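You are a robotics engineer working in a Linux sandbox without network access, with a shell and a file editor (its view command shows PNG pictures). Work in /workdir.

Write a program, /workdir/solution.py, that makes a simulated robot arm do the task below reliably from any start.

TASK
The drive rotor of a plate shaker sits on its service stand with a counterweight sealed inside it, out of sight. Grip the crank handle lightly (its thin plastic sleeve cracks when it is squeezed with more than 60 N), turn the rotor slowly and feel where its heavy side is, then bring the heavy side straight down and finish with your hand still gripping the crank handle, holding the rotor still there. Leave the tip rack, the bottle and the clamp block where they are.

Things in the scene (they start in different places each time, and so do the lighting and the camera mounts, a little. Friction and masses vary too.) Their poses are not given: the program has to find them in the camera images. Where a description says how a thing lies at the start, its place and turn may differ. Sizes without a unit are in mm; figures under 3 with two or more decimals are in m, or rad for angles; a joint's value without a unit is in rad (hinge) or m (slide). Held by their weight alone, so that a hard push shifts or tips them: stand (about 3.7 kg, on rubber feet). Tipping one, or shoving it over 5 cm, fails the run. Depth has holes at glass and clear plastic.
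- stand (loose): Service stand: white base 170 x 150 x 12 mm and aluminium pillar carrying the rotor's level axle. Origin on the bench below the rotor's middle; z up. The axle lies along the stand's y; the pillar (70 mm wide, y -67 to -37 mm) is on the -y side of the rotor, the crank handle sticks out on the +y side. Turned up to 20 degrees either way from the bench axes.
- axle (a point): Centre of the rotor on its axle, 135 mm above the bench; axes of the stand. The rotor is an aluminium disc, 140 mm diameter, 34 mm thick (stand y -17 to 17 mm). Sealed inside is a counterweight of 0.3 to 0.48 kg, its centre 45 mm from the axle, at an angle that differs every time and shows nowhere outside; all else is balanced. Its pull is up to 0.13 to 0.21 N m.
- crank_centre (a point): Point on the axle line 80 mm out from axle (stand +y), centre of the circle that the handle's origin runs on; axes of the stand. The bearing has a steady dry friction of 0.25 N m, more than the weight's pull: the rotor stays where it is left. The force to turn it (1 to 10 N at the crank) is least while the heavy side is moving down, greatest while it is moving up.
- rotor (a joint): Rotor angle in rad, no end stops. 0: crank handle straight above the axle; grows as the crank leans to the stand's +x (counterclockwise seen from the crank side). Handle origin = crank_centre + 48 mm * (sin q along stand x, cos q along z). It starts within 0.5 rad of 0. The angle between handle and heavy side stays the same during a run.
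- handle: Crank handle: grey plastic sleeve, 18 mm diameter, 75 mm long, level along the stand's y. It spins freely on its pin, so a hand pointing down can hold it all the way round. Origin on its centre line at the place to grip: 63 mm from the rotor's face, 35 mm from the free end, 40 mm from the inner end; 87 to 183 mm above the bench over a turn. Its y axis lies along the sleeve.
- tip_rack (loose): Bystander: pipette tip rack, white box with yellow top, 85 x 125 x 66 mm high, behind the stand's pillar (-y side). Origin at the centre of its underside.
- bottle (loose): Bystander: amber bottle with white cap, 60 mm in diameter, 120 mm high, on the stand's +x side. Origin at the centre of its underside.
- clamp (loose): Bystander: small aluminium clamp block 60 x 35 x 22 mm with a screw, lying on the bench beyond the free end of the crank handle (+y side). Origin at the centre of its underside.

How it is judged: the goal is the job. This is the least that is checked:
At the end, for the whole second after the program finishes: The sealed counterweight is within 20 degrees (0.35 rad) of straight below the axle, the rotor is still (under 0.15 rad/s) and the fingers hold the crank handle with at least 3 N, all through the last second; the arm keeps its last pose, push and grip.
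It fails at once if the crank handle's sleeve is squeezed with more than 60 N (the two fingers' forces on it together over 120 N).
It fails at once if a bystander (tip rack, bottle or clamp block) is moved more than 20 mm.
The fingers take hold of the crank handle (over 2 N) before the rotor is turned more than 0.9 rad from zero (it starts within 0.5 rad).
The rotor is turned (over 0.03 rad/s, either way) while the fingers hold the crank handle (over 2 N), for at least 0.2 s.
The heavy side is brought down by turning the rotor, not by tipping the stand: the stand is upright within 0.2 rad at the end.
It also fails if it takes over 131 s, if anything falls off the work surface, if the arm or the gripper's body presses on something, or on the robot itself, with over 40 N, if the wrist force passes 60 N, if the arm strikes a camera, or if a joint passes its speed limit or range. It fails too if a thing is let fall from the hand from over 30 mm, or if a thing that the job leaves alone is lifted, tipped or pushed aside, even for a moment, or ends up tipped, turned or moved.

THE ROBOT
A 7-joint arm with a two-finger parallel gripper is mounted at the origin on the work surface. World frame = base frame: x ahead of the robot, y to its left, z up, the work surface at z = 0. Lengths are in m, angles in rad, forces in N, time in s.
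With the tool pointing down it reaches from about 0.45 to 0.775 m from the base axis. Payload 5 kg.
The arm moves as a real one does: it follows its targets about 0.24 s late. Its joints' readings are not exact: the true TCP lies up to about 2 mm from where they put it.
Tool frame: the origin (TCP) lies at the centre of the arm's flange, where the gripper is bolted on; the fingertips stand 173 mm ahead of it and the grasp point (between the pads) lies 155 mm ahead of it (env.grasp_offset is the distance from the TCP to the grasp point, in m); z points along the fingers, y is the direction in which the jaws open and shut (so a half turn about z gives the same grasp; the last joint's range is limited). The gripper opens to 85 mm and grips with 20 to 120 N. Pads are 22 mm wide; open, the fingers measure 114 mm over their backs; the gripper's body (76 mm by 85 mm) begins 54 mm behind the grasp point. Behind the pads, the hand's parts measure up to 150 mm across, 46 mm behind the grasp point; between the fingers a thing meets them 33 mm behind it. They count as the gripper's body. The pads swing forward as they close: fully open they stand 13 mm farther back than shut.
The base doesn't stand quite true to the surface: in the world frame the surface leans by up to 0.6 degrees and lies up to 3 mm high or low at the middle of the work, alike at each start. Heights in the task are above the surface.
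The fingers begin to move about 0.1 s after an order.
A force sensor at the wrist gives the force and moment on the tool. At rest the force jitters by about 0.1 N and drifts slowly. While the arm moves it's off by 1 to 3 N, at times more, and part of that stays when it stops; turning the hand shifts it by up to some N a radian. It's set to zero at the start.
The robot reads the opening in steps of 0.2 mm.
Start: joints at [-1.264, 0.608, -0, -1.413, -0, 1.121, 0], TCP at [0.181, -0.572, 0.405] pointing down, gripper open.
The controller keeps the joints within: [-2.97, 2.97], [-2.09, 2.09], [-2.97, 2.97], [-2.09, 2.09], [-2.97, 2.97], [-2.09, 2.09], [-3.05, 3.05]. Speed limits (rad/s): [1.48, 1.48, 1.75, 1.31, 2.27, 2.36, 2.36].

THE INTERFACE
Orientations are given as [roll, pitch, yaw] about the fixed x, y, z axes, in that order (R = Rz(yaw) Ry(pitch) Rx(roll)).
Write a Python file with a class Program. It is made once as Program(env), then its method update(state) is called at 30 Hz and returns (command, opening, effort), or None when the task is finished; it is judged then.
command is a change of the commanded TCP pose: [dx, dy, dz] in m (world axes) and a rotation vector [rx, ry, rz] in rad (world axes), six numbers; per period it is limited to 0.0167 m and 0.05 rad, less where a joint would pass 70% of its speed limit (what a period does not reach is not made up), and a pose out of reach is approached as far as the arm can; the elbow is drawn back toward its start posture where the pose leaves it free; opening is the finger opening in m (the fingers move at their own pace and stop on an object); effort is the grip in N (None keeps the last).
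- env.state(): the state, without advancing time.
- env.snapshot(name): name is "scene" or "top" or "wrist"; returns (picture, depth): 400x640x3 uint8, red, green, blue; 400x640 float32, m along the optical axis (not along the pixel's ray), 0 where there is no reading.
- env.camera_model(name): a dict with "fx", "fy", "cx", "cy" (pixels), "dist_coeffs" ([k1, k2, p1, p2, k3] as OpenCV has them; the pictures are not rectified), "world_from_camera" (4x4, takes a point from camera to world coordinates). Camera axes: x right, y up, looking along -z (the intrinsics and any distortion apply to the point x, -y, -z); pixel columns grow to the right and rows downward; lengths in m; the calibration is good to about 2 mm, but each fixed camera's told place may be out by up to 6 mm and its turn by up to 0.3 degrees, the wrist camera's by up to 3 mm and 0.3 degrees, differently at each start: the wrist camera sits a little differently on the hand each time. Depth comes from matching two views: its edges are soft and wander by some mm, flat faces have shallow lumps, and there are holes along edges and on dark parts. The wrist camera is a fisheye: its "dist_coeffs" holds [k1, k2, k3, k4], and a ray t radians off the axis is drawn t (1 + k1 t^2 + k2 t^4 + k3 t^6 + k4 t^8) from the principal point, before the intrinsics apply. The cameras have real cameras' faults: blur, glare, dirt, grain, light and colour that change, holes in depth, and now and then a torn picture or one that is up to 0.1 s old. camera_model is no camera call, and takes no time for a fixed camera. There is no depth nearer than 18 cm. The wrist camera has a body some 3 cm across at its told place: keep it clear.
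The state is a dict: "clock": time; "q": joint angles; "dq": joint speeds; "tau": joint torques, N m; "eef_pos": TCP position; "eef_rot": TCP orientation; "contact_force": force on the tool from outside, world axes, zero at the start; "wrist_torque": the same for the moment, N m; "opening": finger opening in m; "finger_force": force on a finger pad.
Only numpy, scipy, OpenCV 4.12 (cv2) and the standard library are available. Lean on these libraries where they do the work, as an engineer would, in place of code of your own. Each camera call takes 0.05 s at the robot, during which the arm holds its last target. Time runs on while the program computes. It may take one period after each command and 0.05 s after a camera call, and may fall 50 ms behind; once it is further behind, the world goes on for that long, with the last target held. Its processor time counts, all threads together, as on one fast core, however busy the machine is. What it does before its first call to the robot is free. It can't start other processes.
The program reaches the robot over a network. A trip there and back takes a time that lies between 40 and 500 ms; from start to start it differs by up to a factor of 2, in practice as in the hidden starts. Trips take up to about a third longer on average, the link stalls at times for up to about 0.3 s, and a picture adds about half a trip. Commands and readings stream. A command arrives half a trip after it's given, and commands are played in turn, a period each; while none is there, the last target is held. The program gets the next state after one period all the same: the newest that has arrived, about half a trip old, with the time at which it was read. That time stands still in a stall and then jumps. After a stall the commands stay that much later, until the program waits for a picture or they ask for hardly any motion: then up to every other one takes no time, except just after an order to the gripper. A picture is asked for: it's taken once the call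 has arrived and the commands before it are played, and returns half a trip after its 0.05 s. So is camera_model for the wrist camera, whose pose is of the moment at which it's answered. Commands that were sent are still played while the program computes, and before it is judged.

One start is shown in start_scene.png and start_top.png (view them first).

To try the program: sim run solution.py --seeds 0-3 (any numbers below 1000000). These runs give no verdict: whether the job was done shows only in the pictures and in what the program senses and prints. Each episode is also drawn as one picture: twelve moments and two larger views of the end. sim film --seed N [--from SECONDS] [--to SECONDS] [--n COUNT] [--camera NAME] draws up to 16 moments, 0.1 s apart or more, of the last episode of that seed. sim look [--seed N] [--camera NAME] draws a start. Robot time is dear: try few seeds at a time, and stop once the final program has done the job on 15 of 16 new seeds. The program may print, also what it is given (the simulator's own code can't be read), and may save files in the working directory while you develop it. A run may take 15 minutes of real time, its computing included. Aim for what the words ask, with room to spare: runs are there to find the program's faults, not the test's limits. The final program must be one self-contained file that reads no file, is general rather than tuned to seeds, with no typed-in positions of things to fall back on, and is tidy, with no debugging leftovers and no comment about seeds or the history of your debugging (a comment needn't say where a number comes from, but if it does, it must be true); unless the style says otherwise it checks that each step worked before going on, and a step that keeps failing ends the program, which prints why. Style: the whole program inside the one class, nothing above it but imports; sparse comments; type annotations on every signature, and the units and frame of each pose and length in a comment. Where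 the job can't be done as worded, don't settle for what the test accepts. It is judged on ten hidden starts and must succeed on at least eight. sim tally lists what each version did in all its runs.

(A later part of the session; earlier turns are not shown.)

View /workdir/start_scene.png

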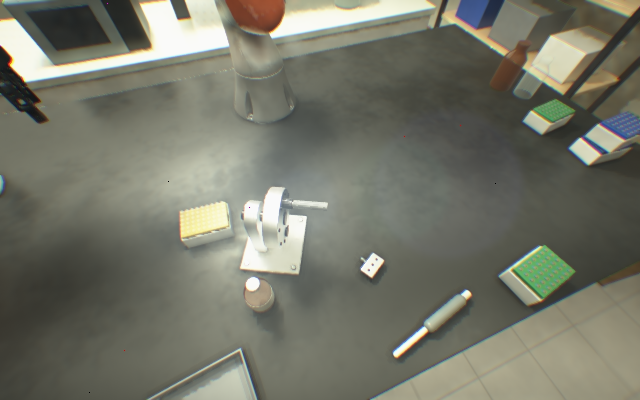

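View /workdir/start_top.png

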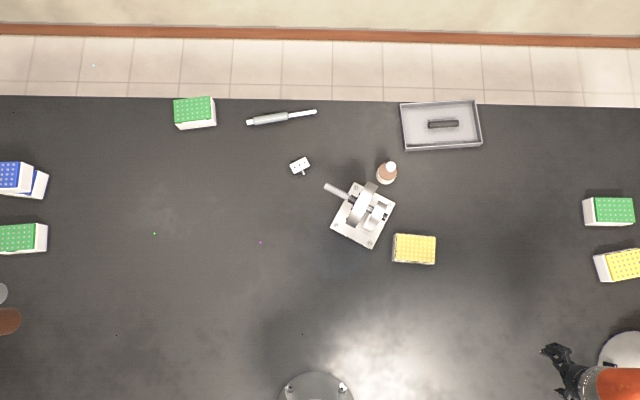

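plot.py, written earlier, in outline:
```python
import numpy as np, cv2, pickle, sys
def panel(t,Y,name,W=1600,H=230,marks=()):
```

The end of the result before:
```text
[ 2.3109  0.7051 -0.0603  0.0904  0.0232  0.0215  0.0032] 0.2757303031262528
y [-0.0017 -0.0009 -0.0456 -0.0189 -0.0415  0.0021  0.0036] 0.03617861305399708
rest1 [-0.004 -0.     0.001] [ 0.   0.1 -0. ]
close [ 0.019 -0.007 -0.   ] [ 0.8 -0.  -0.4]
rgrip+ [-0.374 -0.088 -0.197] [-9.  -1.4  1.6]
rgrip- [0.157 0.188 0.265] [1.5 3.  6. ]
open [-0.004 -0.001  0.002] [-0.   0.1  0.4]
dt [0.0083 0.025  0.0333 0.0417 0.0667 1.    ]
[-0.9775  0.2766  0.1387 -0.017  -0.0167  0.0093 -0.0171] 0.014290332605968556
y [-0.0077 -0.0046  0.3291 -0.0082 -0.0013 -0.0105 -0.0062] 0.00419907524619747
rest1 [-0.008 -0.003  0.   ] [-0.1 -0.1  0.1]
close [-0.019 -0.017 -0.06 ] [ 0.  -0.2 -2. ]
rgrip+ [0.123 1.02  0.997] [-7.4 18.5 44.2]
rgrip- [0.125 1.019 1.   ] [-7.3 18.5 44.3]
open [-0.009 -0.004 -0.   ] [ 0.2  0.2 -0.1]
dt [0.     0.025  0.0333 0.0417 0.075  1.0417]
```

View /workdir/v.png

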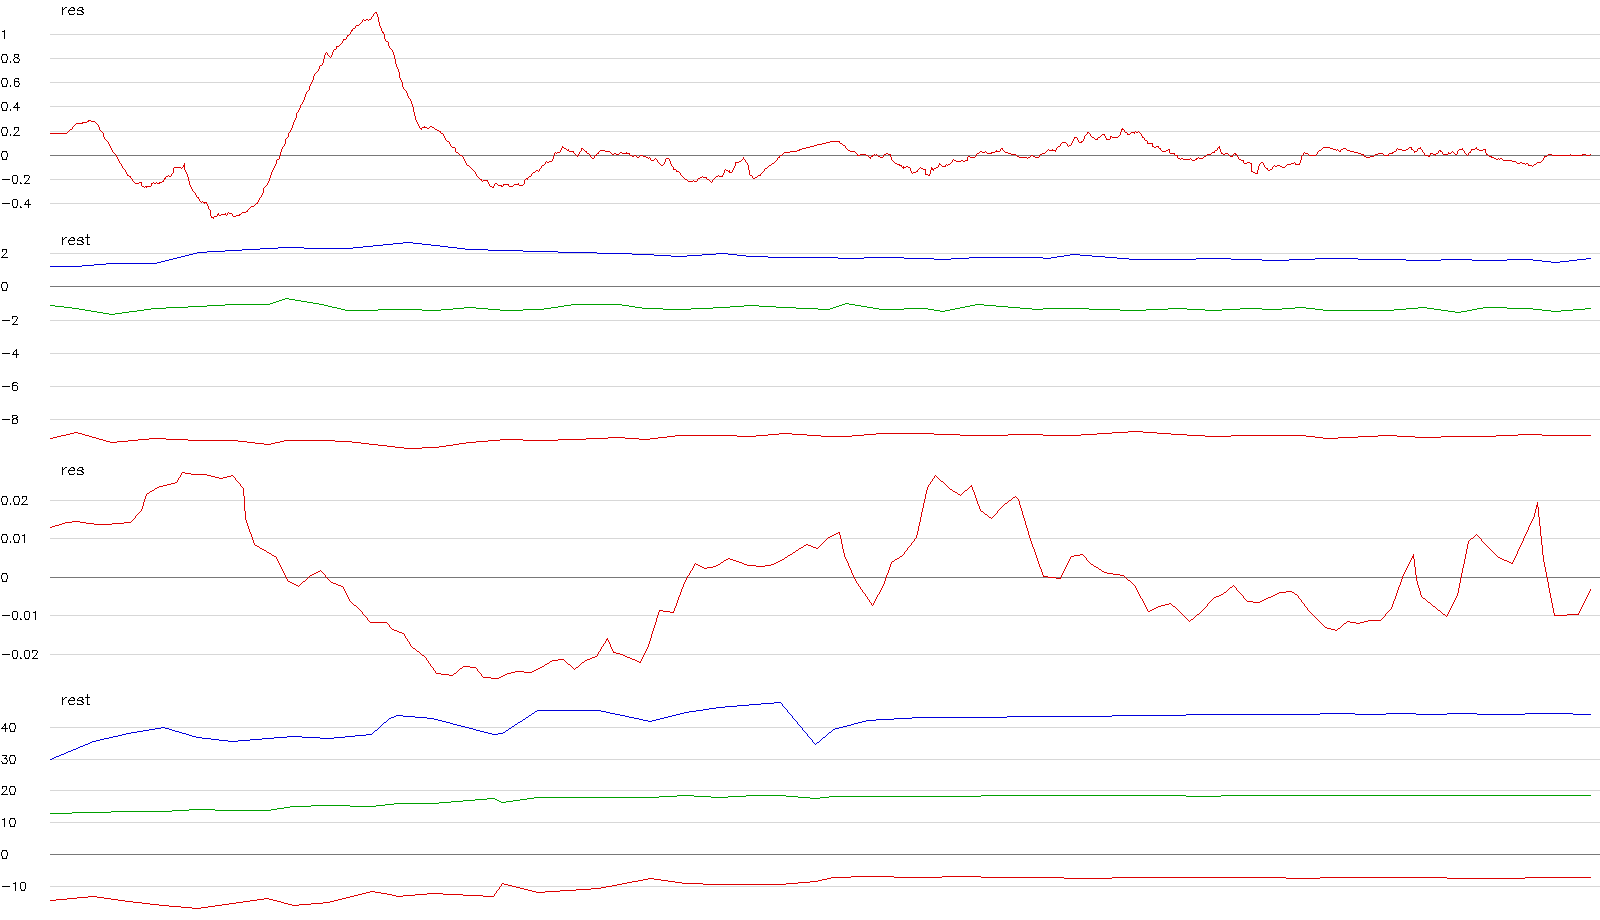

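```bash
cd /workdir; cat > noise.py <<'E'
from plot import *
from scipy.ndimage import uniform_filter1d as uf
ims=[]
for fn in ['data/e_5998.pkl','data/e_4880.pkl']:
    D,A=load(fn); t=A['clock']; tg=A['tag']
    a=np.where(tg=='rest0')[0][0]; b=np.where(tg=='close')[0][0]
    F=A['contact_force']; F=F-F[tg=='free-'].mean(0)
    marks=[(t[i],tg[i]) for i in range(a,b) if tg[i]!=tg[i-1]]
    ims+= [panel(t[a:b],F[a:b],'raw',marks=marks),panel(t[a:b],uf(F[a:b],45,axis=0),'1.5s',marks=marks)]
    x=F[tg=='free+'][30:]; x-=x.mean(0); print([round((x[k:]*x[:len(x)-k]).mean()/x.var(),2) for k in range(12)])
cv2.imwrite('v.png',np.vstack(ims))
E
python3 noise.py
```

View /workdir/v.png

```text
[np.float64(1.0), np.float64(0.48), np.float64(0.25), np.float64(0.11), np.float64(0.08), np.float64(0.02), np.float64(0.02), np.float64(0.06), np.float64(0.05), np.float64(0.06), np.float64(0.01), np.float64(0.02)]
[np.float64(1.0), np.float64(0.52), np.float64(0.31), np.float64(0.17), np.float64(0.11), np.float64(0.12), np.float64(0.1), np.float64(0.12), np.float64(0.14), np.float64(0.14), np.float64(0.13), np.float64(0.09)]
```

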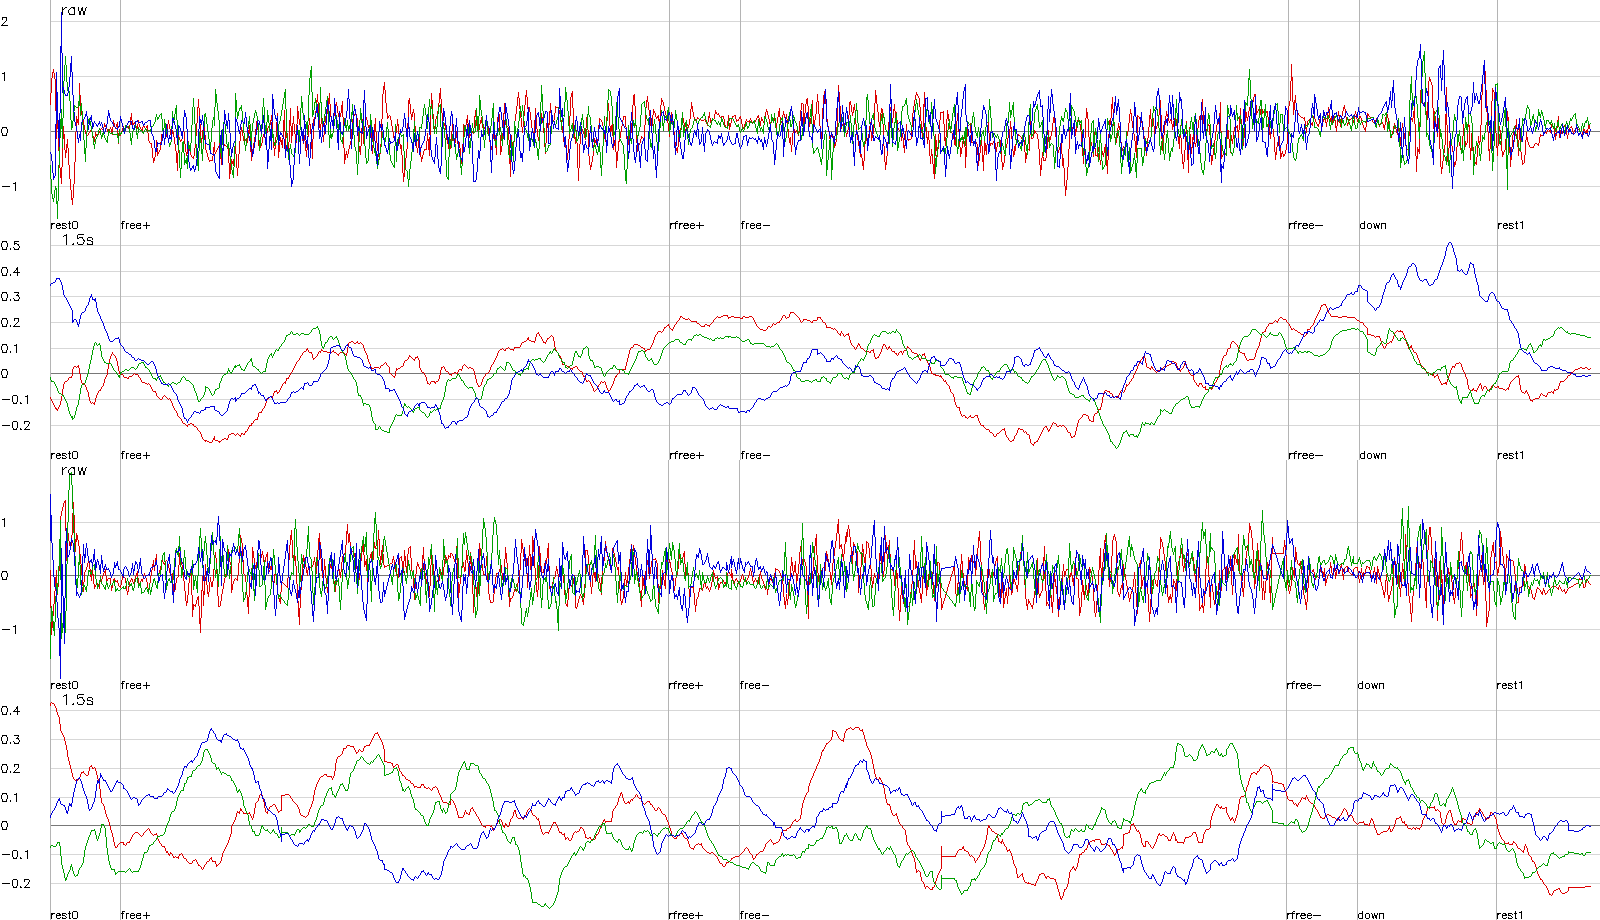

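```bash
cd /workdir; cat > solution.py <<'E'
from typing import Any, Generator, Optional

import cv2
import numpy as np
from scipy.optimize import least_squares
from scipy.spatial.transform import Rotation


class Program:
    """Finds the crank, turns it once each way to feel the weight, and parks the weight down.

    Lengths are in m, angles in rad, forces in N, times in s.
    pose:  TCP [x, y, z, yaw, lean], world frame; lean tips the downward hand about its own x.
    stand: [x, y, z of the axle, yaw], world frame, followed by the rotor angle.
    crank frame: the stand's axes, with its origin where the cameras put the centre of the TCP's circle.
    """

    Action = tuple[np.ndarray, float, float]
    Steps = Generator[Action, None, Any]

    DT = 1 / 30
    DEADLINE = 125.0

    # m, stand frame, from the axle; spans lie along y
    DISC_RADIUS, DISC_SPAN = 0.070, (-0.017, 0.017)
    PILLAR_RADIUS, PILLAR_SPAN = 0.035, (-0.067, -0.037)
    HANDLE_RADIUS, HANDLE_SPAN = 0.009, (0.017, 0.115)
    CRANK_RADIUS, GRIP_Y, VIEW_Y = 0.048, 0.080, -0.020

    # m, world frame: heights, and distances from the base axis
    AXLE_HEIGHT, VIEW_HEIGHT = 0.135, 0.48
    MIN_WRIST_REACH = 0.50

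    # m, tool frame
    WRIST_TO_TCP, HOVER, OPEN = 0.126, 0.09, 0.06
    GRIP_FORCE = 25.0

    TURN_SPEED, FIRST_SPEED, TURN_ACCEL = 0.35, 0.05, 0.4  # rad/s, rad/s, rad/s^2
    GIVE = np.array([5e-5, 1.5e-5, 2e-5])  # m/N of fingers and stand, crank frame

    def __init__(self, env: Any) -> None:
        self.env = env
        self.state = env.state()
        self.pose = self.measured_pose()
        self.opening = self.OPEN
        self.zero = np.zeros(3)  # N, world frame: the wrist force with nothing in the hand
        self.origin, self.axes = np.zeros(3), np.eye(3)  # the crank frame in the world frame
        # The TCP's circle, m, crank frame: centre x, centre z, radius, and y as a + b sin q + c cos q.
        self.circle = np.array([0, 0, self.CRANK_RADIUS, 0, 0, 0])
        self.covariance = np.diag(np.square([3e-3, 3e-3, 1e-4, 5e-4, 1e-3, 5e-4]))
        self.travelled = 0.0
        self.steps = self.run()

    def update(self, state: dict) -> Optional[Action]:
        self.state = state
        try:
            if state["clock"] > self.DEADLINE:
                raise RuntimeError("out of time")
            return next(self.steps, None)
        except RuntimeError as error:
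            print(f"Stopped: {error}")
            return None

    def run(self) -> Steps:
        stand = self.find_stand()
        for _ in range(2):
            stand = yield from self.inspect(stand)
            if (yield from self.grip(stand)):
                break
        else:
            raise RuntimeError("the fingers did not close on the crank handle")
        heavy_down = yield from self.feel()
        yield from self.park(heavy_down)

    # Seeing

    def cloud(self, camera: str) -> np.ndarray:
        """Points at the height of the rotor's upper half; m, world frame."""
        depth = self.env.snapshot(camera)[1]
        model = self.env.camera_model(camera)
        rows, cols = np.nonzero(depth > 0)
        if len(rows) == 0:
            return np.empty((0, 3))
        matrix = np.array([[model["fx"], 0, model["cx"]], [0, model["fy"], model["cy"]], [0, 0, 1]])
        undistort = cv2.fisheye.undistortPoints if camera == "wrist" else cv2.undistortPoints
        pixels = np.c_[cols, rows].astype(float)[:, None]
        x, y = undistort(pixels, matrix, np.asarray(model["dist_coeffs"]))[:, 0].T
        local = np.c_[x, -y, -np.ones(len(x))] * depth[rows, cols, None]
        mount = np.asarray(model["world_from_camera"])
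        points = local @ mount[:3, :3].T + mount[:3, 3]
        return points[(points[:, 2] > self.AXLE_HEIGHT) & (points[:, 2] < self.AXLE_HEIGHT + 0.09)]

    def part_distances(self, stand: np.ndarray, points: np.ndarray) -> np.ndarray:
        """Signed distances (m) of world points from the disc, the handle and the pillar."""
        x, y, z = ((points - stand[:3]) @ Rotation.from_euler("z", stand[3]).as_matrix()).T
        pin_x, pin_z = self.CRANK_RADIUS * np.sin(stand[4]), self.CRANK_RADIUS * np.cos(stand[4])
        across = np.array([np.hypot(x, z) - self.DISC_RADIUS,
                           np.hypot(x - pin_x, z - pin_z) - self.HANDLE_RADIUS,
                           np.hypot(x, np.maximum(z, 0)) - self.PILLAR_RADIUS])
        spans = np.array([self.DISC_SPAN, self.HANDLE_SPAN, self.PILLAR_SPAN])
        along = np.maximum(spans[:, :1] - y, y - spans[:, 1:])
        outside = np.hypot(np.maximum(across, 0), np.maximum(along, 0))
        return outside + np.minimum(np.maximum(across, along), 0)

    def distances(self, stand: np.ndarray, points: np.ndarray) -> np.ndarray:
        return self.part_distances(stand, points).min(axis=0)

    def fit_stand(self, guesses: list[np.ndarray], points: np.ndarray) -> Optional[np.ndarray]:
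        """The stand that fits the world points (m) best, or None if they don't look like it."""
        if len(points) < 200:
            return None
        points = points[::1 + len(points) // 2000]
        fits = [least_squares(self.distances, guess, args=(points,), loss="soft_l1", f_scale=0.0015,
                              x_scale=[1, 1, 1, 20, 20], max_nfev=40) for guess in guesses]
        stand = fits[np.argmin([fit.cost for fit in fits])].x
        stand[4] = self.wrap(stand[4])
        disc, handle, pillar = np.abs(self.part_distances(stand, points)) < 0.005
        matches = np.mean(disc | handle | pillar) > 0.8 and disc.mean() > 0.3 and handle.mean() > 0.05
        plausible = abs(stand[2] - self.AXLE_HEIGHT) < 0.02 and np.abs(stand[3:]).max() < 0.85
        return stand if matches and plausible else None

    def find_stand(self) -> np.ndarray:
        for camera in ("top", "scene") * 3:
            points = self.cloud(camera)
            points = points[(points[:, 0] > 0.25) & (np.hypot(points[:, 0], points[:, 1]) < 0.9)]
            for _ in range(3):
                if len(points) == 0:
                    break
                cells, counts = np.unique(np.round(points[:, :2] / 0.04), axis=0, return_counts=True)
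                near = np.linalg.norm(points[:, :2] - 0.04 * cells[counts.argmax()], axis=1) < 0.17
                middle = np.median(points[near, :2], axis=0)
                guesses = [np.r_[middle, self.AXLE_HEIGHT, yaw, 0] for yaw in (-0.35, 0, 0.35)]
                stand = self.fit_stand(guesses, points[near])
                if stand is not None:
                    return stand
                points = points[~near]
        raise RuntimeError("the stand was not found in the fixed cameras")

    def inspect(self, stand: np.ndarray) -> Steps:
        """Refines the stand with the wrist camera until two views agree."""
        yield from self.glide(np.r_[self.pose[:2], self.VIEW_HEIGHT, self.pose[3:]], 0.15)
        views: list[np.ndarray] = []
        for shift in (-0.015, 0.015, 0.0, -0.03, 0.03):  # m, stand y
            offset = Rotation.from_euler("z", stand[3]).apply([0, self.VIEW_Y + shift, 0])
            yield from self.move(np.r_[stand[:2] + offset[:2], self.VIEW_HEIGHT, stand[3] + np.pi / 2, 0], 0.2)
            points = self.cloud("wrist")
            view = self.fit_stand([stand], points[self.distances(stand, points) < 0.025])
            if view is None:
                continue
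            for earlier in views:
                if np.all(np.abs(view - earlier) < [0.002, 0.002, 0.002, 0.02, 0.05]):
                    return (view + earlier) / 2
            views.append(view)
        raise RuntimeError("the wrist camera gave no two matching views of the rotor")

    # Moving

    @staticmethod
    def wrap(angle: float) -> float:
        return (angle + np.pi) % (2 * np.pi) - np.pi

    @staticmethod
    def rotation(pose: np.ndarray) -> Rotation:
        return Rotation.from_euler("xyz", [np.pi + pose[4], 0, pose[3]])

    def measured_pose(self) -> np.ndarray:
        roll, _, yaw = self.state["eef_rot"]
        return np.r_[self.state["eef_pos"], yaw, self.wrap(roll - np.pi)]

    def command(self, pose: np.ndarray) -> Action:
        turn = (self.rotation(pose) * self.rotation(self.pose).inv()).as_rotvec()
        change = np.r_[pose[:3] - self.pose[:3], turn]
        self.pose = pose
        return change, self.opening, self.GRIP_FORCE

    def hold(self, seconds: float) -> Steps:
        for _ in range(round(seconds / self.DT)):
            yield self.command(self.pose)

    def glide(self, goal: np.ndarray, speed: float) -> Steps:
        """Straight to a pose, at up to speed (m/s)."""
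        start, change = self.pose, goal - self.pose
        seconds = max(1.5 * np.linalg.norm(change[:3]) / speed, 1.5 * np.abs(change[3:]).max(), 0.6)
        for share in np.linspace(0, 1, round(seconds / self.DT) + 1)[1:]:
            yield self.command(start + change * share ** 2 * (3 - 2 * share))

    def move(self, goal: np.ndarray, speed: float) -> Steps:
        """Glides to a pose and checks that the arm got there."""
        for _ in range(3):
            yield from self.glide(goal, speed)
            for _ in range(round(2.5 / self.DT)):
                error = np.abs(self.measured_pose() - goal)
                if error[:3].max() < 3e-4 and error[3:].max() < 3e-3:
                    yield from self.hold(0.3)
                    return
                yield self.command(self.pose)
            self.pose = self.measured_pose()
        raise RuntimeError(f"the arm did not reach {goal.round(3)}")

    # Gripping

    def zero_force(self) -> Steps:
        """Averages the wrist force over loops in free air: an offset would pass for the weight."""
        start, readings = self.pose, []
        for share in np.linspace(0, 1, round(8 / self.DT)):
            angle = 4 * np.pi * share ** 2 * (3 - 2 * share)
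            loop = 0.02 * np.array([np.sin(angle), 0, 1 - np.cos(angle)])  # m, crank frame
            yield self.command(start + np.r_[self.axes @ loop, 0, 0])
            readings.append(self.state["contact_force"])
        self.zero = np.mean(readings, axis=0)

    def force(self) -> np.ndarray:
        """N, crank frame."""
        return (self.state["contact_force"] - self.zero) @ self.axes

    def holding(self) -> bool:
        return self.state["finger_force"] > 10 and abs(self.state["opening"] - 2 * self.HANDLE_RADIUS) < 0.004

    def grip(self, stand: np.ndarray) -> Steps:
        """Takes the handle from above with the wrist camera away from the disc; False if it missed."""
        self.axes = Rotation.from_euler("z", stand[3]).as_matrix()
        centre = stand[:3] + self.GRIP_Y * self.axes[:, 1]  # m, world frame
        # Near the base the hand leans about the handle, which keeps the elbow off its limit.
        shortfall = max(self.MIN_WRIST_REACH - np.hypot(*centre[:2]), 0)
        lean = np.arcsin(min(shortfall / (self.WRIST_TO_TCP + self.env.grasp_offset), 0.4))
        grasp = np.r_[centre, stand[3] + np.pi / 2, lean]
        ahead = self.rotation(grasp).apply([0, 0, 1])
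        self.origin = centre - self.env.grasp_offset * ahead
        grasp[:3] = self.origin + self.CRANK_RADIUS * self.axes @ self.spoke(stand[4])
        hover = grasp - np.r_[self.HOVER * ahead, 0, 0]

        yield from self.move(hover, 0.12)
        yield from self.zero_force()
        for action in self.move(grasp, 0.04):
            if np.linalg.norm(self.force()) > 10:
                break
            yield action
        else:
            for self.opening in np.r_[np.linspace(self.OPEN, 0.034, 15), np.linspace(0.034, 0.008, 50)]:
                yield self.command(self.pose)
            yield from self.hold(1.5)
            if self.holding():
                return True
            self.opening = self.OPEN
            yield from self.hold(1.0)
        yield from self.move(hover, 0.08)
        return False

    # Turning

    @staticmethod
    def spoke(angle: float) -> np.ndarray:
        """Unit vector from the circle's centre to the handle, crank frame."""
        return np.array([np.sin(angle), 0, np.cos(angle)])

    def crank_angle(self, position: np.ndarray) -> float:
        """Rotor angle that goes with a TCP position (m, world frame)."""
        x, _, z = (position - self.origin) @ self.axes
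        return np.arctan2(x - self.circle[0], z - self.circle[1])

    def learn_circle(self) -> None:
        """Kalman step. Position and force are read together, so the link's delay doesn't upset it."""
        # Where the TCP would be if nothing bent; m, crank frame.
        x, y, z = (self.state["eef_pos"] - self.origin) @ self.axes + self.GIVE * self.force()
        x, z = x - self.circle[0], z - self.circle[1]
        radius = np.hypot(x, z)
        sin, cos = x / radius, z / radius
        jacobian = np.array([[sin, cos, 1, 0, 0, 0], [0, 0, 0, 1, sin, cos]])
        miss = np.array([radius - self.circle[2], y - jacobian[1] @ self.circle])
        prior = self.covariance + np.diag(np.square([1e-5, 1e-5, 1e-5, 1e-5, 3e-6, 3e-6]))
        gain = prior @ jacobian.T @ np.linalg.inv(jacobian @ prior @ jacobian.T + 3e-4 ** 2 * np.eye(2))
        self.circle = self.circle + gain @ miss
        self.covariance = prior - gain @ jacobian @ prior

    def follow(self, step: float) -> Action:
        """Advances the hand by step (rad) along the learnt circle."""
        spoke = self.spoke(self.crank_angle(self.pose[:3]) + step)
        x, z, radius, y, y_sin, y_cos = self.circle
        target = np.array([x, y + y_sin * spoke[0] + y_cos * spoke[2], z]) + radius * spoke  # m, crank frame
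        return self.command(np.r_[self.origin + self.axes @ target, self.pose[3:]])

    def turn(self, sweep: float) -> Steps:
        """Turns the rotor by sweep; returns rows of [rotor angle, force along the circle, direction]."""
        direction, done, speed, strain, blocked = np.sign(sweep), 0.0, 0.0, 0.0, 0.0
        clock, samples = -1.0, []
        while done < abs(sweep):
            if not self.holding():
                raise RuntimeError("lost hold of the crank handle")
            if self.state["clock"] > clock:
                clock = self.state["clock"]
                self.learn_circle()
                angle, force = self.crank_angle(self.state["eef_pos"]), self.force()
                drag = force @ self.spoke(angle + np.pi / 2)
                excess = np.linalg.norm([force @ self.spoke(angle), force[1], max(abs(drag) - 9, 0)])
                strain += 0.3 * (excess - strain)
                if done > 0.4:
                    samples.append([angle, drag, direction])
            # Creep until the circle is known, and give way before side forces can shift the stand.
            ease = np.clip((8 - strain) / 4, 0, 1)
            blocked = blocked + self.DT if ease == 0 else 0.0
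            if blocked > 4:
                raise RuntimeError(f"the crank is blocked, force {self.force().round(1)} N")
            cruise = min(self.TURN_SPEED, self.FIRST_SPEED + 0.3 * self.travelled)
            braking = np.sqrt(2 * self.TURN_ACCEL * (abs(sweep) - done))
            speed = min(speed + self.TURN_ACCEL * self.DT, cruise * ease, braking)
            done += speed * self.DT
            self.travelled += speed * self.DT
            yield self.follow(direction * speed * self.DT)
        yield from self.hold(0.5)
        return np.array(samples)

    @staticmethod
    def fit_weight(samples: np.ndarray) -> tuple[float, float]:
        """Rotor angle with the weight straight down, and the weight's pull at the crank (N)."""
        angle, drag, direction = samples.T
        terms = np.c_[np.sin(angle), np.cos(angle), direction]
        sine, cosine, _ = np.linalg.lstsq(terms, drag, rcond=None)[0]
        return np.pi - np.arctan2(cosine, sine), np.hypot(sine, cosine)

    def feel(self) -> Steps:
        """Full turns, to and fro, until two in a row agree on the heavy side."""
        sweep = 2 * np.pi + 0.5
        previous = yield from self.turn(sweep)
        for direction in (-1, 1):
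            latest = yield from self.turn(direction * sweep)
            heavy_down, pull = self.fit_weight(np.vstack([previous, latest]))
            gap = abs(self.wrap(self.fit_weight(previous)[0] - self.fit_weight(latest)[0]))
            print(f"Weight pulls {pull * self.CRANK_RADIUS:.3f} N m, lowest at rotor angle "
                  f"{self.wrap(heavy_down):.2f} rad; the two turns differ by {gap:.2f} rad")
            if gap < 0.25 and 1.5 < pull < 6:
                return heavy_down
            previous = latest
        raise RuntimeError("the turns gave no clear heavy side")

    def park(self, heavy_down: float) -> Steps:
        for _ in range(3):
            yield from self.turn(self.wrap(heavy_down - self.crank_angle(self.pose[:3])))
            yield from self.hold(1.5)
            error = self.wrap(heavy_down - self.crank_angle(self.state["eef_pos"]))
            if abs(error) < 0.04 and self.holding() and np.abs(self.state["dq"]).max() < 0.02:
                print(f"Heavy side down, handle held with {self.state['finger_force']:.0f} N")
                return
        raise RuntimeError("the rotor did not come to rest with the heavy side down")
E
cat > toy.py <<'E'
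import numpy as np, pickle, sys
from solution import Program
class Env:
    grasp_offset=.155
    def state(s): return dict(eef_pos=np.zeros(3),eef_rot=np.array([np.pi,0,0]),clock=0)
def trial(seed,scale,delay,e):
    r=np.random.default_rng(seed); P=Program(Env()); q=r.uniform(-.5,.5); n=P.spoke
    p0=.048*n(q); P.pose=np.r_[p0,0,0]; qt=q+e/.048; c=p0-.048*n(qt); q=qt
    Cs=np.array([4,5,3])*1e-5; Cc=np.array([6,1,2])*1e-5*scale; C=Cs+Cc; ph=r.uniform(0,6.28); wy=r.normal(0,.0005,2)
    y0=-wy@n(q)[[0,2]]
    def g():
        h=yield from P.feel(); yield from P.park(h)
    P.steps=g(); buf=[p0]*int(delay*30); pf=p0.copy(); mx=0;my=0; t=0
    import io,contextlib
    o=io.StringIO()
    while True:
        pf=pf+.25*(buf.pop(0)-pf)
        for _ in range(6):
            F=(c+.048*n(q)+[0,y0+wy@n(q)[[0,2]],0]-pf)/C; T=n(q+np.pi/2); net=-F@T+4.3*np.sin(q+ph)
            if abs(net)>5.2: q+=(net-5.2*np.sign(net))/(T@(T/C))/.048
        mx=max(mx,abs(F@n(q))); my=max(my,abs(F[1])); t+=1/30
        with contextlib.redirect_stdout(o): a=P.update(dict(clock=t,eef_pos=pf+Cs*F,contact_force=F+r.normal(0,.35,3),finger_force=25,opening=.017,dq=np.zeros(7)))
        if a is None: break
        buf.append(P.pose[:3].copy())
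    return round(mx,1),round(my,1),round(t),round(P.wrap(q+ph-np.pi),3),'Stop' in o.getvalue()
for scale in (.3,1,3):
  for delay in (.35,.7,1.1):
    print(scale,delay,[tuple(map(float,trial(i,scale,delay,e))) for i,e in enumerate((.002,-.005,.007))])
E
python3 toy.py
python3 - <<'E'
import sys,pickle,time; sys.path.insert(0,'/workdir')
import numpy as np
from solution import Program
for i in range(4):
  D=pickle.load(open(f'/workdir/data/p{i}.pkl','rb'))
  for cam in ('top','scene'):
    class E:
        def state(s): return D['st']
        def snapshot(s,n): print(n,end=' '); return D[cam][0]
        def camera_model(s,n): return D[cam][1]
    t=time.time(); print(Program(E()).find_stand().round(4),round(time.time()-t,2))
E
```

```text
0.3 0.35 [(3.4, 0.3, 51.0, 0.006, 0.0), (6.0, 1.6, 56.0, 0.002, 0.0), (5.9, 2.7, 51.0, -0.01, 0.0)]
0.3 0.7 [(3.4, 0.4, 51.0, 0.006, 0.0), (9.4, 2.3, 56.0, 0.004, 0.0), (10.3, 4.0, 53.0, -0.007, 0.0)]
0.3 1.1 [(4.1, 0.6, 51.0, 0.007, 0.0), (13.5, 3.3, 58.0, 0.004, 0.0), (15.4, 5.4, 55.0, -0.003, 0.0)]
1 0.35 [(3.6, 0.3, 51.0, 0.004, 0.0), (5.4, 1.6, 55.0, 0.005, 0.0), (4.7, 2.7, 51.0, -0.012, 0.0)]
1 0.7 [(3.8, 0.4, 51.0, 0.005, 0.0), (7.9, 2.4, 56.0, 0.007, 0.0), (7.9, 4.0, 53.0, -0.01, 0.0)]
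1 1.1 [(4.0, 0.5, 51.0, 0.005, 0.0), (10.9, 3.2, 57.0, 0.01, 0.0), (11.6, 5.8, 55.0, -0.004, 0.0)]
3 0.35 [(5.0, 0.3, 51.0, 0.0, 0.0), (5.2, 1.6, 55.0, 0.015, 0.0), (5.8, 2.7, 52.0, -0.015, 0.0)]
3 0.7 [(5.8, 0.4, 52.0, 0.001, 0.0), (7.0, 2.3, 56.0, 0.016, 0.0), (7.6, 4.0, 54.0, -0.008, 0.0)]
3 1.1 [(6.6, 0.6, 52.0, 0.001, 0.0), (8.9, 3.2, 58.0, 0.02, 0.0), (9.6, 5.4, 59.0, -0.007, 0.0)]
top [ 0.4875 -0.0606  0.137   0.0099  0.4472] 0.17
top [ 0.4788 -0.0592  0.1291  0.0207  0.4725] 0.13
top [ 0.4607  0.01    0.1343  0.3093 -0.1696] 0.1
top [ 0.4597  0.0142  0.1298  0.2906 -0.2029] 0.08
top [ 0.4442 -0.1474  0.1327 -0.4168  0.3485] 0.09
top [ 0.4383 -0.1501  0.1399 -0.4123  0.4117] 0.11
top [ 0.6002  0.0491  0.1276  0.1832 -0.3604] 0.06
top [ 0.6043  0.039   0.1289  0.2133 -0.3332] 0.1
```

```bash
cd /workdir; sed -i 's/0.35, 0.05, 0.4  #/0.35, 0.04, 0.4  #/; s/FIRST_SPEED + 0.3 \*/FIRST_SPEED + 0.2 */' solution.py
cat > tail.txt <<'E'

import pickle
Base=Program
class Program(Base):
    def __init__(s,env):
        s.log=[]; s.fits=[]; Base.__init__(s,env)
    def fit_stand(s,g,p):
        r=Base.fit_stand(s,g,p); s.fits.append(r)
        print('fit',len(p),r if r is None else (r.round(4),(np.abs(s.part_distances(r,p))<.005).mean(1).round(2))); return r
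    def update(s,st):
        r=Base.update(s,st)
        s.log.append(dict(st,circle=s.circle.copy(),F=s.force(),trav=s.travelled,ang=s.crank_angle(st['eef_pos'])))
        if r is None:
            n='/workdir/data/d_%d.pkl'%int(s.fits[0][0]*1e4); print(n,(s.circle*1e3).round(2),'lean',s.pose[4]); pickle.dump(dict(log=s.log,axes=s.axes,fits=s.fits),open(n,'wb'))
        return r
E
cat solution.py tail.txt > dev.py
cat > plot2.py <<'E'
from plot import *
ims=[]
for fn in sys.argv[1:]:
    D,A=load(fn); m=A['finger_force']>1; m[:np.argmax(m)]=0; m[np.argmax(m)-30:]=1; t=A['clock'][m]; F=A['F'][m]; q=A['ang'][m]
    Ft=F[:,0]*np.cos(q)-F[:,2]*np.sin(q); Fr=F[:,0]*np.sin(q)+F[:,2]*np.cos(q)
    ims+=[panel(t,np.c_[Ft,Fr,F[:,1],q],fn+' Ft(r) Fr(g) Fy(b) q',H=260),panel(t,(A['circle'][m]-[0,0,.048,0,0,0])*1e3,'circle',H=140)]
    print(fn,'t grip',t[0].round(1),'maxFr',abs(Fr).max().round(1),'maxFy',abs(F[:,1]).max().round(1),'finger',A['finger_force'].max().round(1),'q4',A['q'][:,3].min().round(2),'q6',A['q'][:,5].max().round(2),'q7',A['q'][:,6].min().round(2))
cv2.imwrite('v.png',np.vstack(ims))
E
sim run dev.py --seeds 1-3; python3 plot2.py data/d_*.pkl
```

View /workdir/v.png

```text
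seed 1: ran (88.76 s, 0.26 s of it while the program computed)
  peaks (forces smoothed over 0.04 s; joint_speed as a share of its limit): {'wrist_N': 9.43, 'joint_speed': 0.22}
  printed:
    fit 978 (array([ 0.6   ,  0.0481,  0.1277,  0.2121, -0.3274]), array([0.55, 0.16, 0.22]))
    fit 6634 (array([ 0.6032,  0.0391,  0.1325,  0.2197, -0.3439]), array([0.57, 0.22, 0.21]))
    fit 6737 (array([ 0.6033,  0.0392,  0.1325,  0.2206, -0.3432]), array([0.59, 0.23, 0.18]))
    Weight pulls 0.141 N m, lowest at rotor angle -2.69 rad; the two turns differ by 0.01 rad
    Heavy side down, handle held with 26 N
    /workdir/data/d_5999.pkl [ 2.440e+00  9.100e-01  4.804e+01 -2.000e-02 -5.600e-01 -2.600e-01] lean 0.0
seed 2: ran (49.73 s, 0.28 s of it while the program computed)
  peaks (forces smoothed over 0.04 s; joint_speed as a share of its limit): {'wrist_N': 16.61, 'joint_speed': 0.24}
  printed:
    fit 1106 (array([ 0.4881, -0.0597,  0.1373,  0.0077,  0.4132]), array([0.54, 0.16, 0.24]))
    fit 6676 (array([ 0.4838, -0.0625,  0.1323,  0.0227,  0.444 ]), array([0.57, 0.22, 0.21]))
    fit 6719 (array([ 0.4838, -0.0626,  0.1323,  0.021 ,  0.4488]), array([0.59, 0.22, 0.19]))
    Stopped: the crank is blocked, force [  6.6   1.2 -13.9] N
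    /workdir/data/d_4881.pkl [-2.580e+00  7.000e-01  4.866e+01  3.500e-01 -2.000e-02 -2.300e-01] lean 0.06297977862728706
seed 3: ran (79.7 s, 0.22 s of it while the program computed)
  peaks (forces smoothed over 0.04 s; joint_speed as a share of its limit): {'wrist_N': 17.05, 'joint_speed': 0.24}
  printed:
    fit 1042 (array([ 0.4612,  0.01  ,  0.1342,  0.3023, -0.1999]), array([0.53, 0.16, 0.24]))
    fit 6642 (array([ 0.4615,  0.0143,  0.1325,  0.3068, -0.1893]), array([0.56, 0.22, 0.22]))
    fit 6729 (array([ 0.4617,  0.0143,  0.1326,  0.3046, -0.1921]), array([0.59, 0.21, 0.2 ]))
    Stopped: the crank is blocked, force [  7.5  -1.1 -11.7] N
    /workdir/data/d_4612.pkl [-0.69 -1.3  50.19  0.97 -0.54 -0.26] lean 0.19071418012193894
seed 1 drawn, picture: /workdir/pics/film_9_1.png
seed 2 drawn, picture: /workdir/pics/film_9_2.png
seed 3 drawn, picture: /workdir/pics/film_9_3.png
3 run
data/d_4612.pkl t grip 25.6 maxFr 14.1 maxFy 1.6 finger 29.5 q4 -1.89 q6 1.32 q7 -1.85
data/d_4881.pkl t grip 26.1 maxFr 13.9 maxFy 1.7 finger 30.6 q4 -1.88 q6 1.28 q7 -1.69
data/d_5999.pkl t grip 26.6 maxFr 6.6 maxFy 1.7 finger 25.9 q4 -1.7 q6 1.3 q7 -1.68
```

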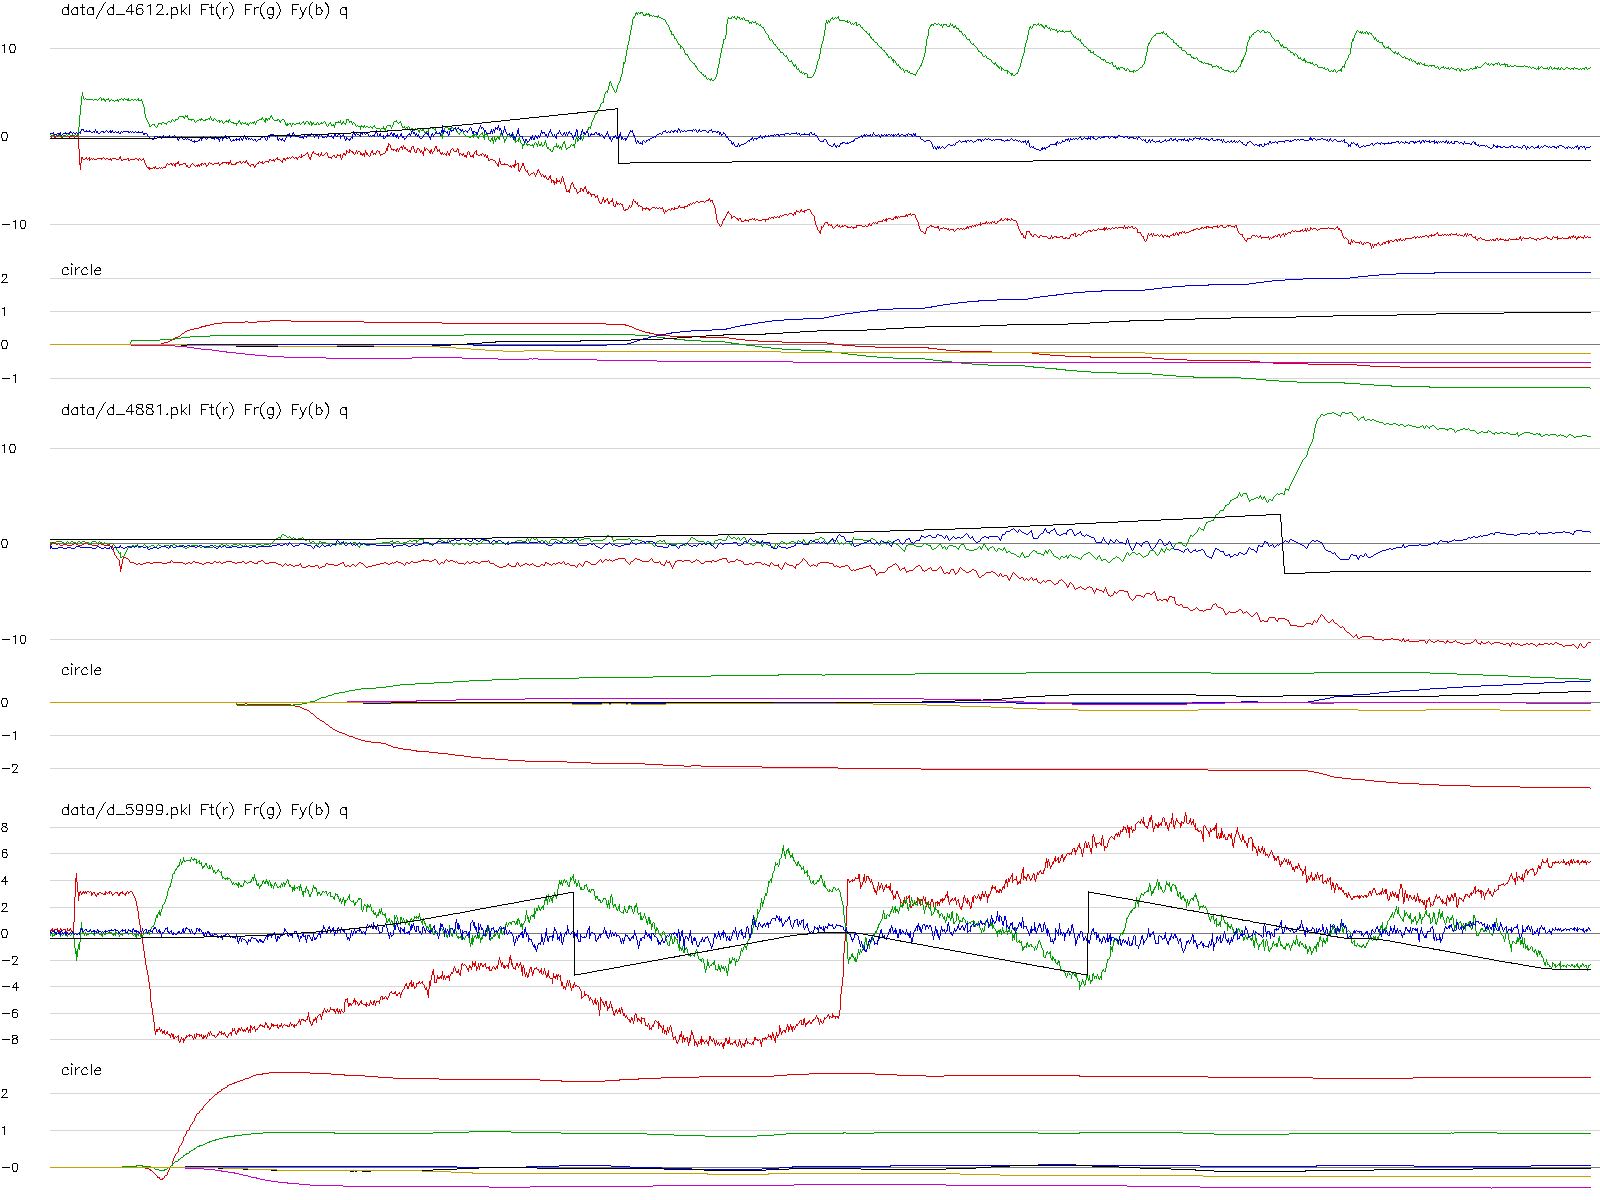

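```bash
cd /workdir; cat > plot3.py <<'E'
from plot import *
ims=[]
for fn in sys.argv[1:]:
    D,A=load(fn); m=A['finger_force']>1; i=np.argmax(m); M=(A['wrist_torque']-A['wrist_torque'][i-30:i-10].mean(0))@D['axes']
    m&=A['trav']>1; t=A['clock'][m]; F=A['F'][m]; q=np.unwrap(A['ang'][m]); M=M[m]
    ims+=[panel(t,np.c_[F,q],fn+' Fx Fy Fz q'),panel(t,np.c_[M[:,0]-.197*F[:,1],M[:,1]+.197*F[:,0],M[:,2]],'moment at grip')]
cv2.imwrite('v.png',np.vstack(ims))
E
python3 plot3.py data/d_*.pkl; sim film --seed 3 --from 36 --to 78 --n 6 --camera wrist
```

View /workdir/v.png

```text
picture: /workdir/pics/part_0_3.png
```

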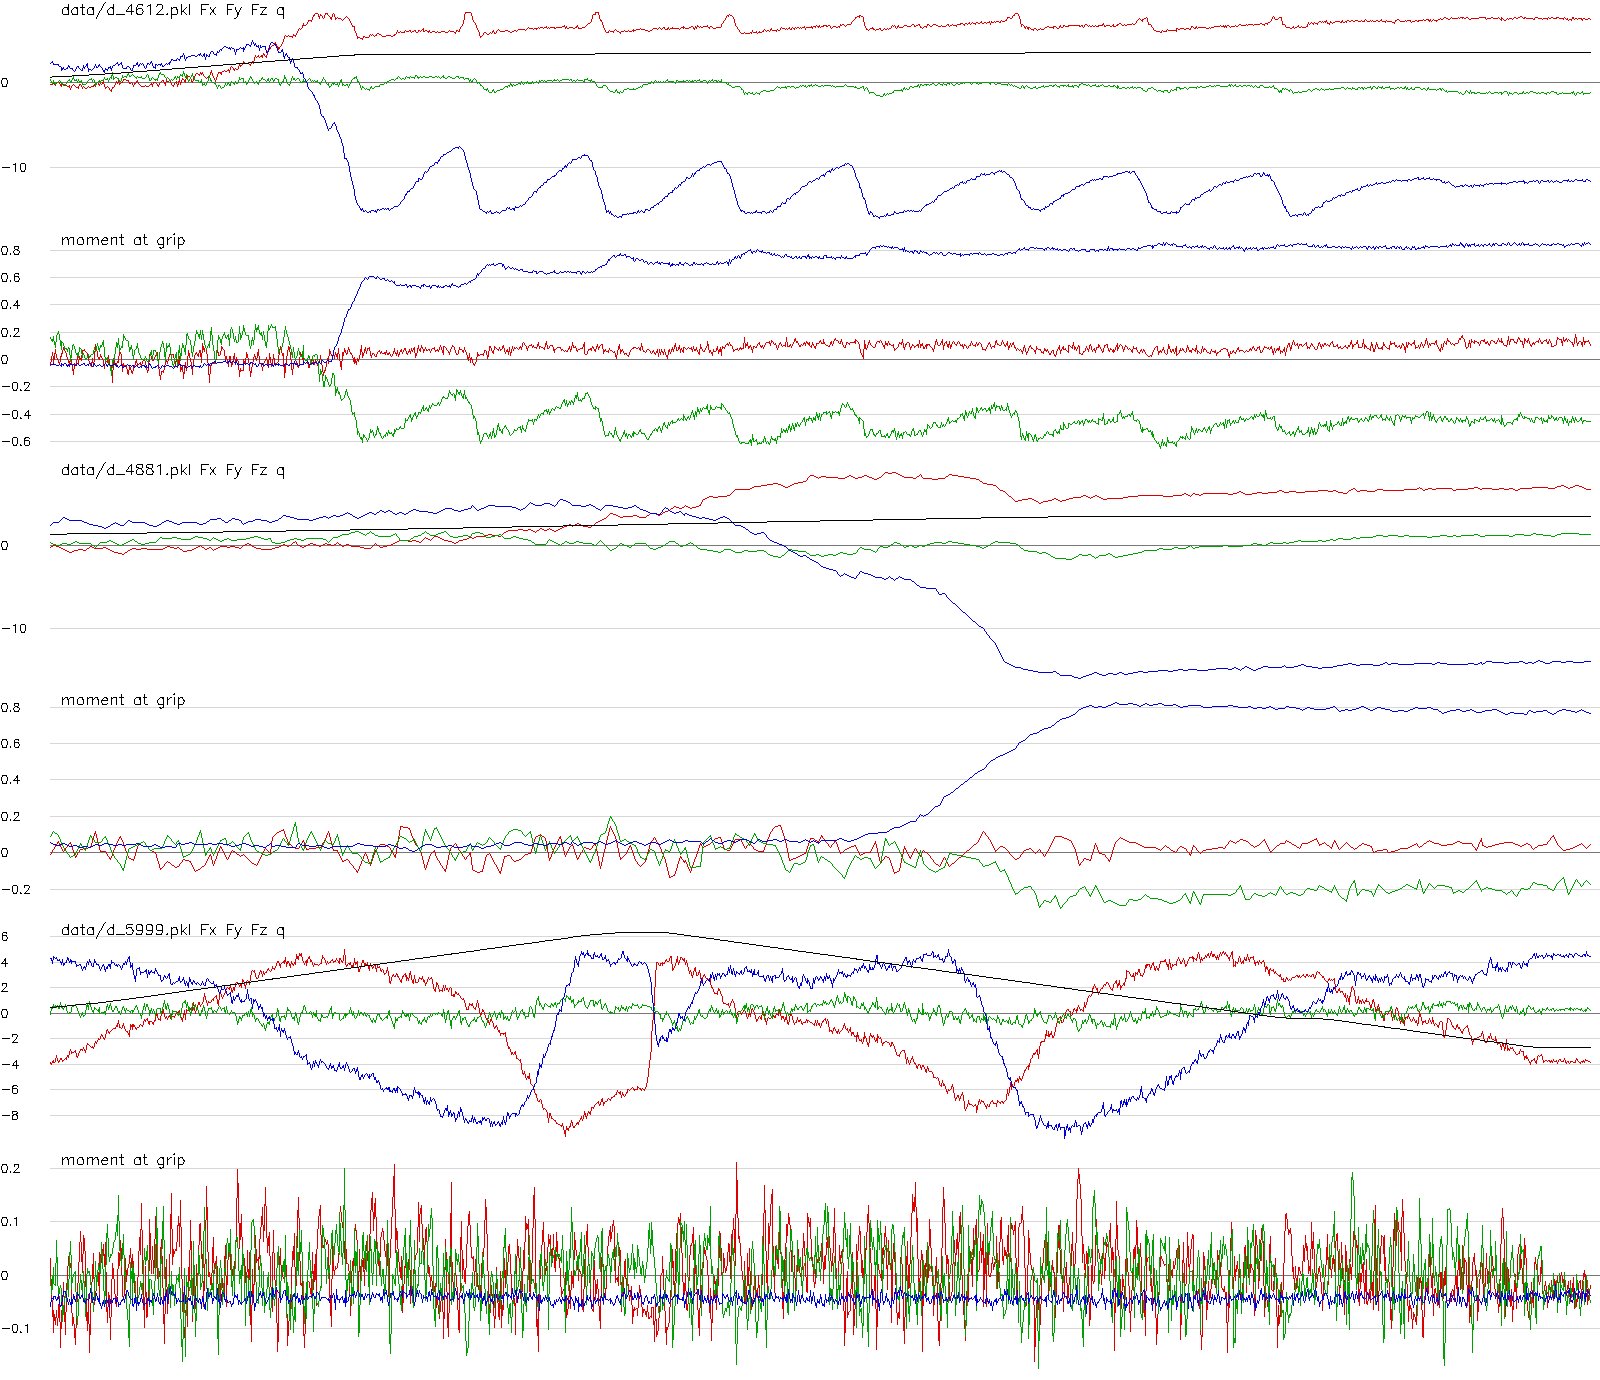

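```bash
cd /workdir; cat > ident3.py <<'E'
from plot import *
from scipy.ndimage import uniform_filter1d as uf
for fn in sys.argv[1:]:
    D,A=load(fn); m=(A['finger_force']>1)&(A['trav']>.5)
    if '5999' not in fn: m&=A['trav']<2.7
    F=uf(A['F'],9,axis=0)[m]; q=A['ang'][m]; s,c=np.sin(q),np.cos(q)
    Ft=F[:,0]*c-F[:,2]*s; Fr=F[:,0]*s+F[:,2]*c; Cn=.10*s*s+.05*c*c+2*.022*s*c
    X=np.c_[-Ft*s*c,-Ft*(c*c-s*s),np.ones(len(q))]/Cn[:,None]; w=np.linalg.lstsq(X,Fr,rcond=None)[0]; print(fn,w.round(4),Fr.std().round(2),(Fr-X@w).std().round(2))
    if '5999' in fn: print(np.linalg.lstsq(np.c_[s,c,np.sign(Ft)],Ft,rcond=None)[0])
E
python3 ident3.py data/d_*.pkl
```

```text
data/d_4612.pkl [0.0435 0.0147 0.0485] 0.78 0.22
data/d_4881.pkl [0.0409 0.029  0.0387] 1.05 0.3
data/d_5999.pkl [0.0252 0.0273 0.0441] 1.95 0.66
[ 2.63921878 -1.26653048  5.33018729]
```

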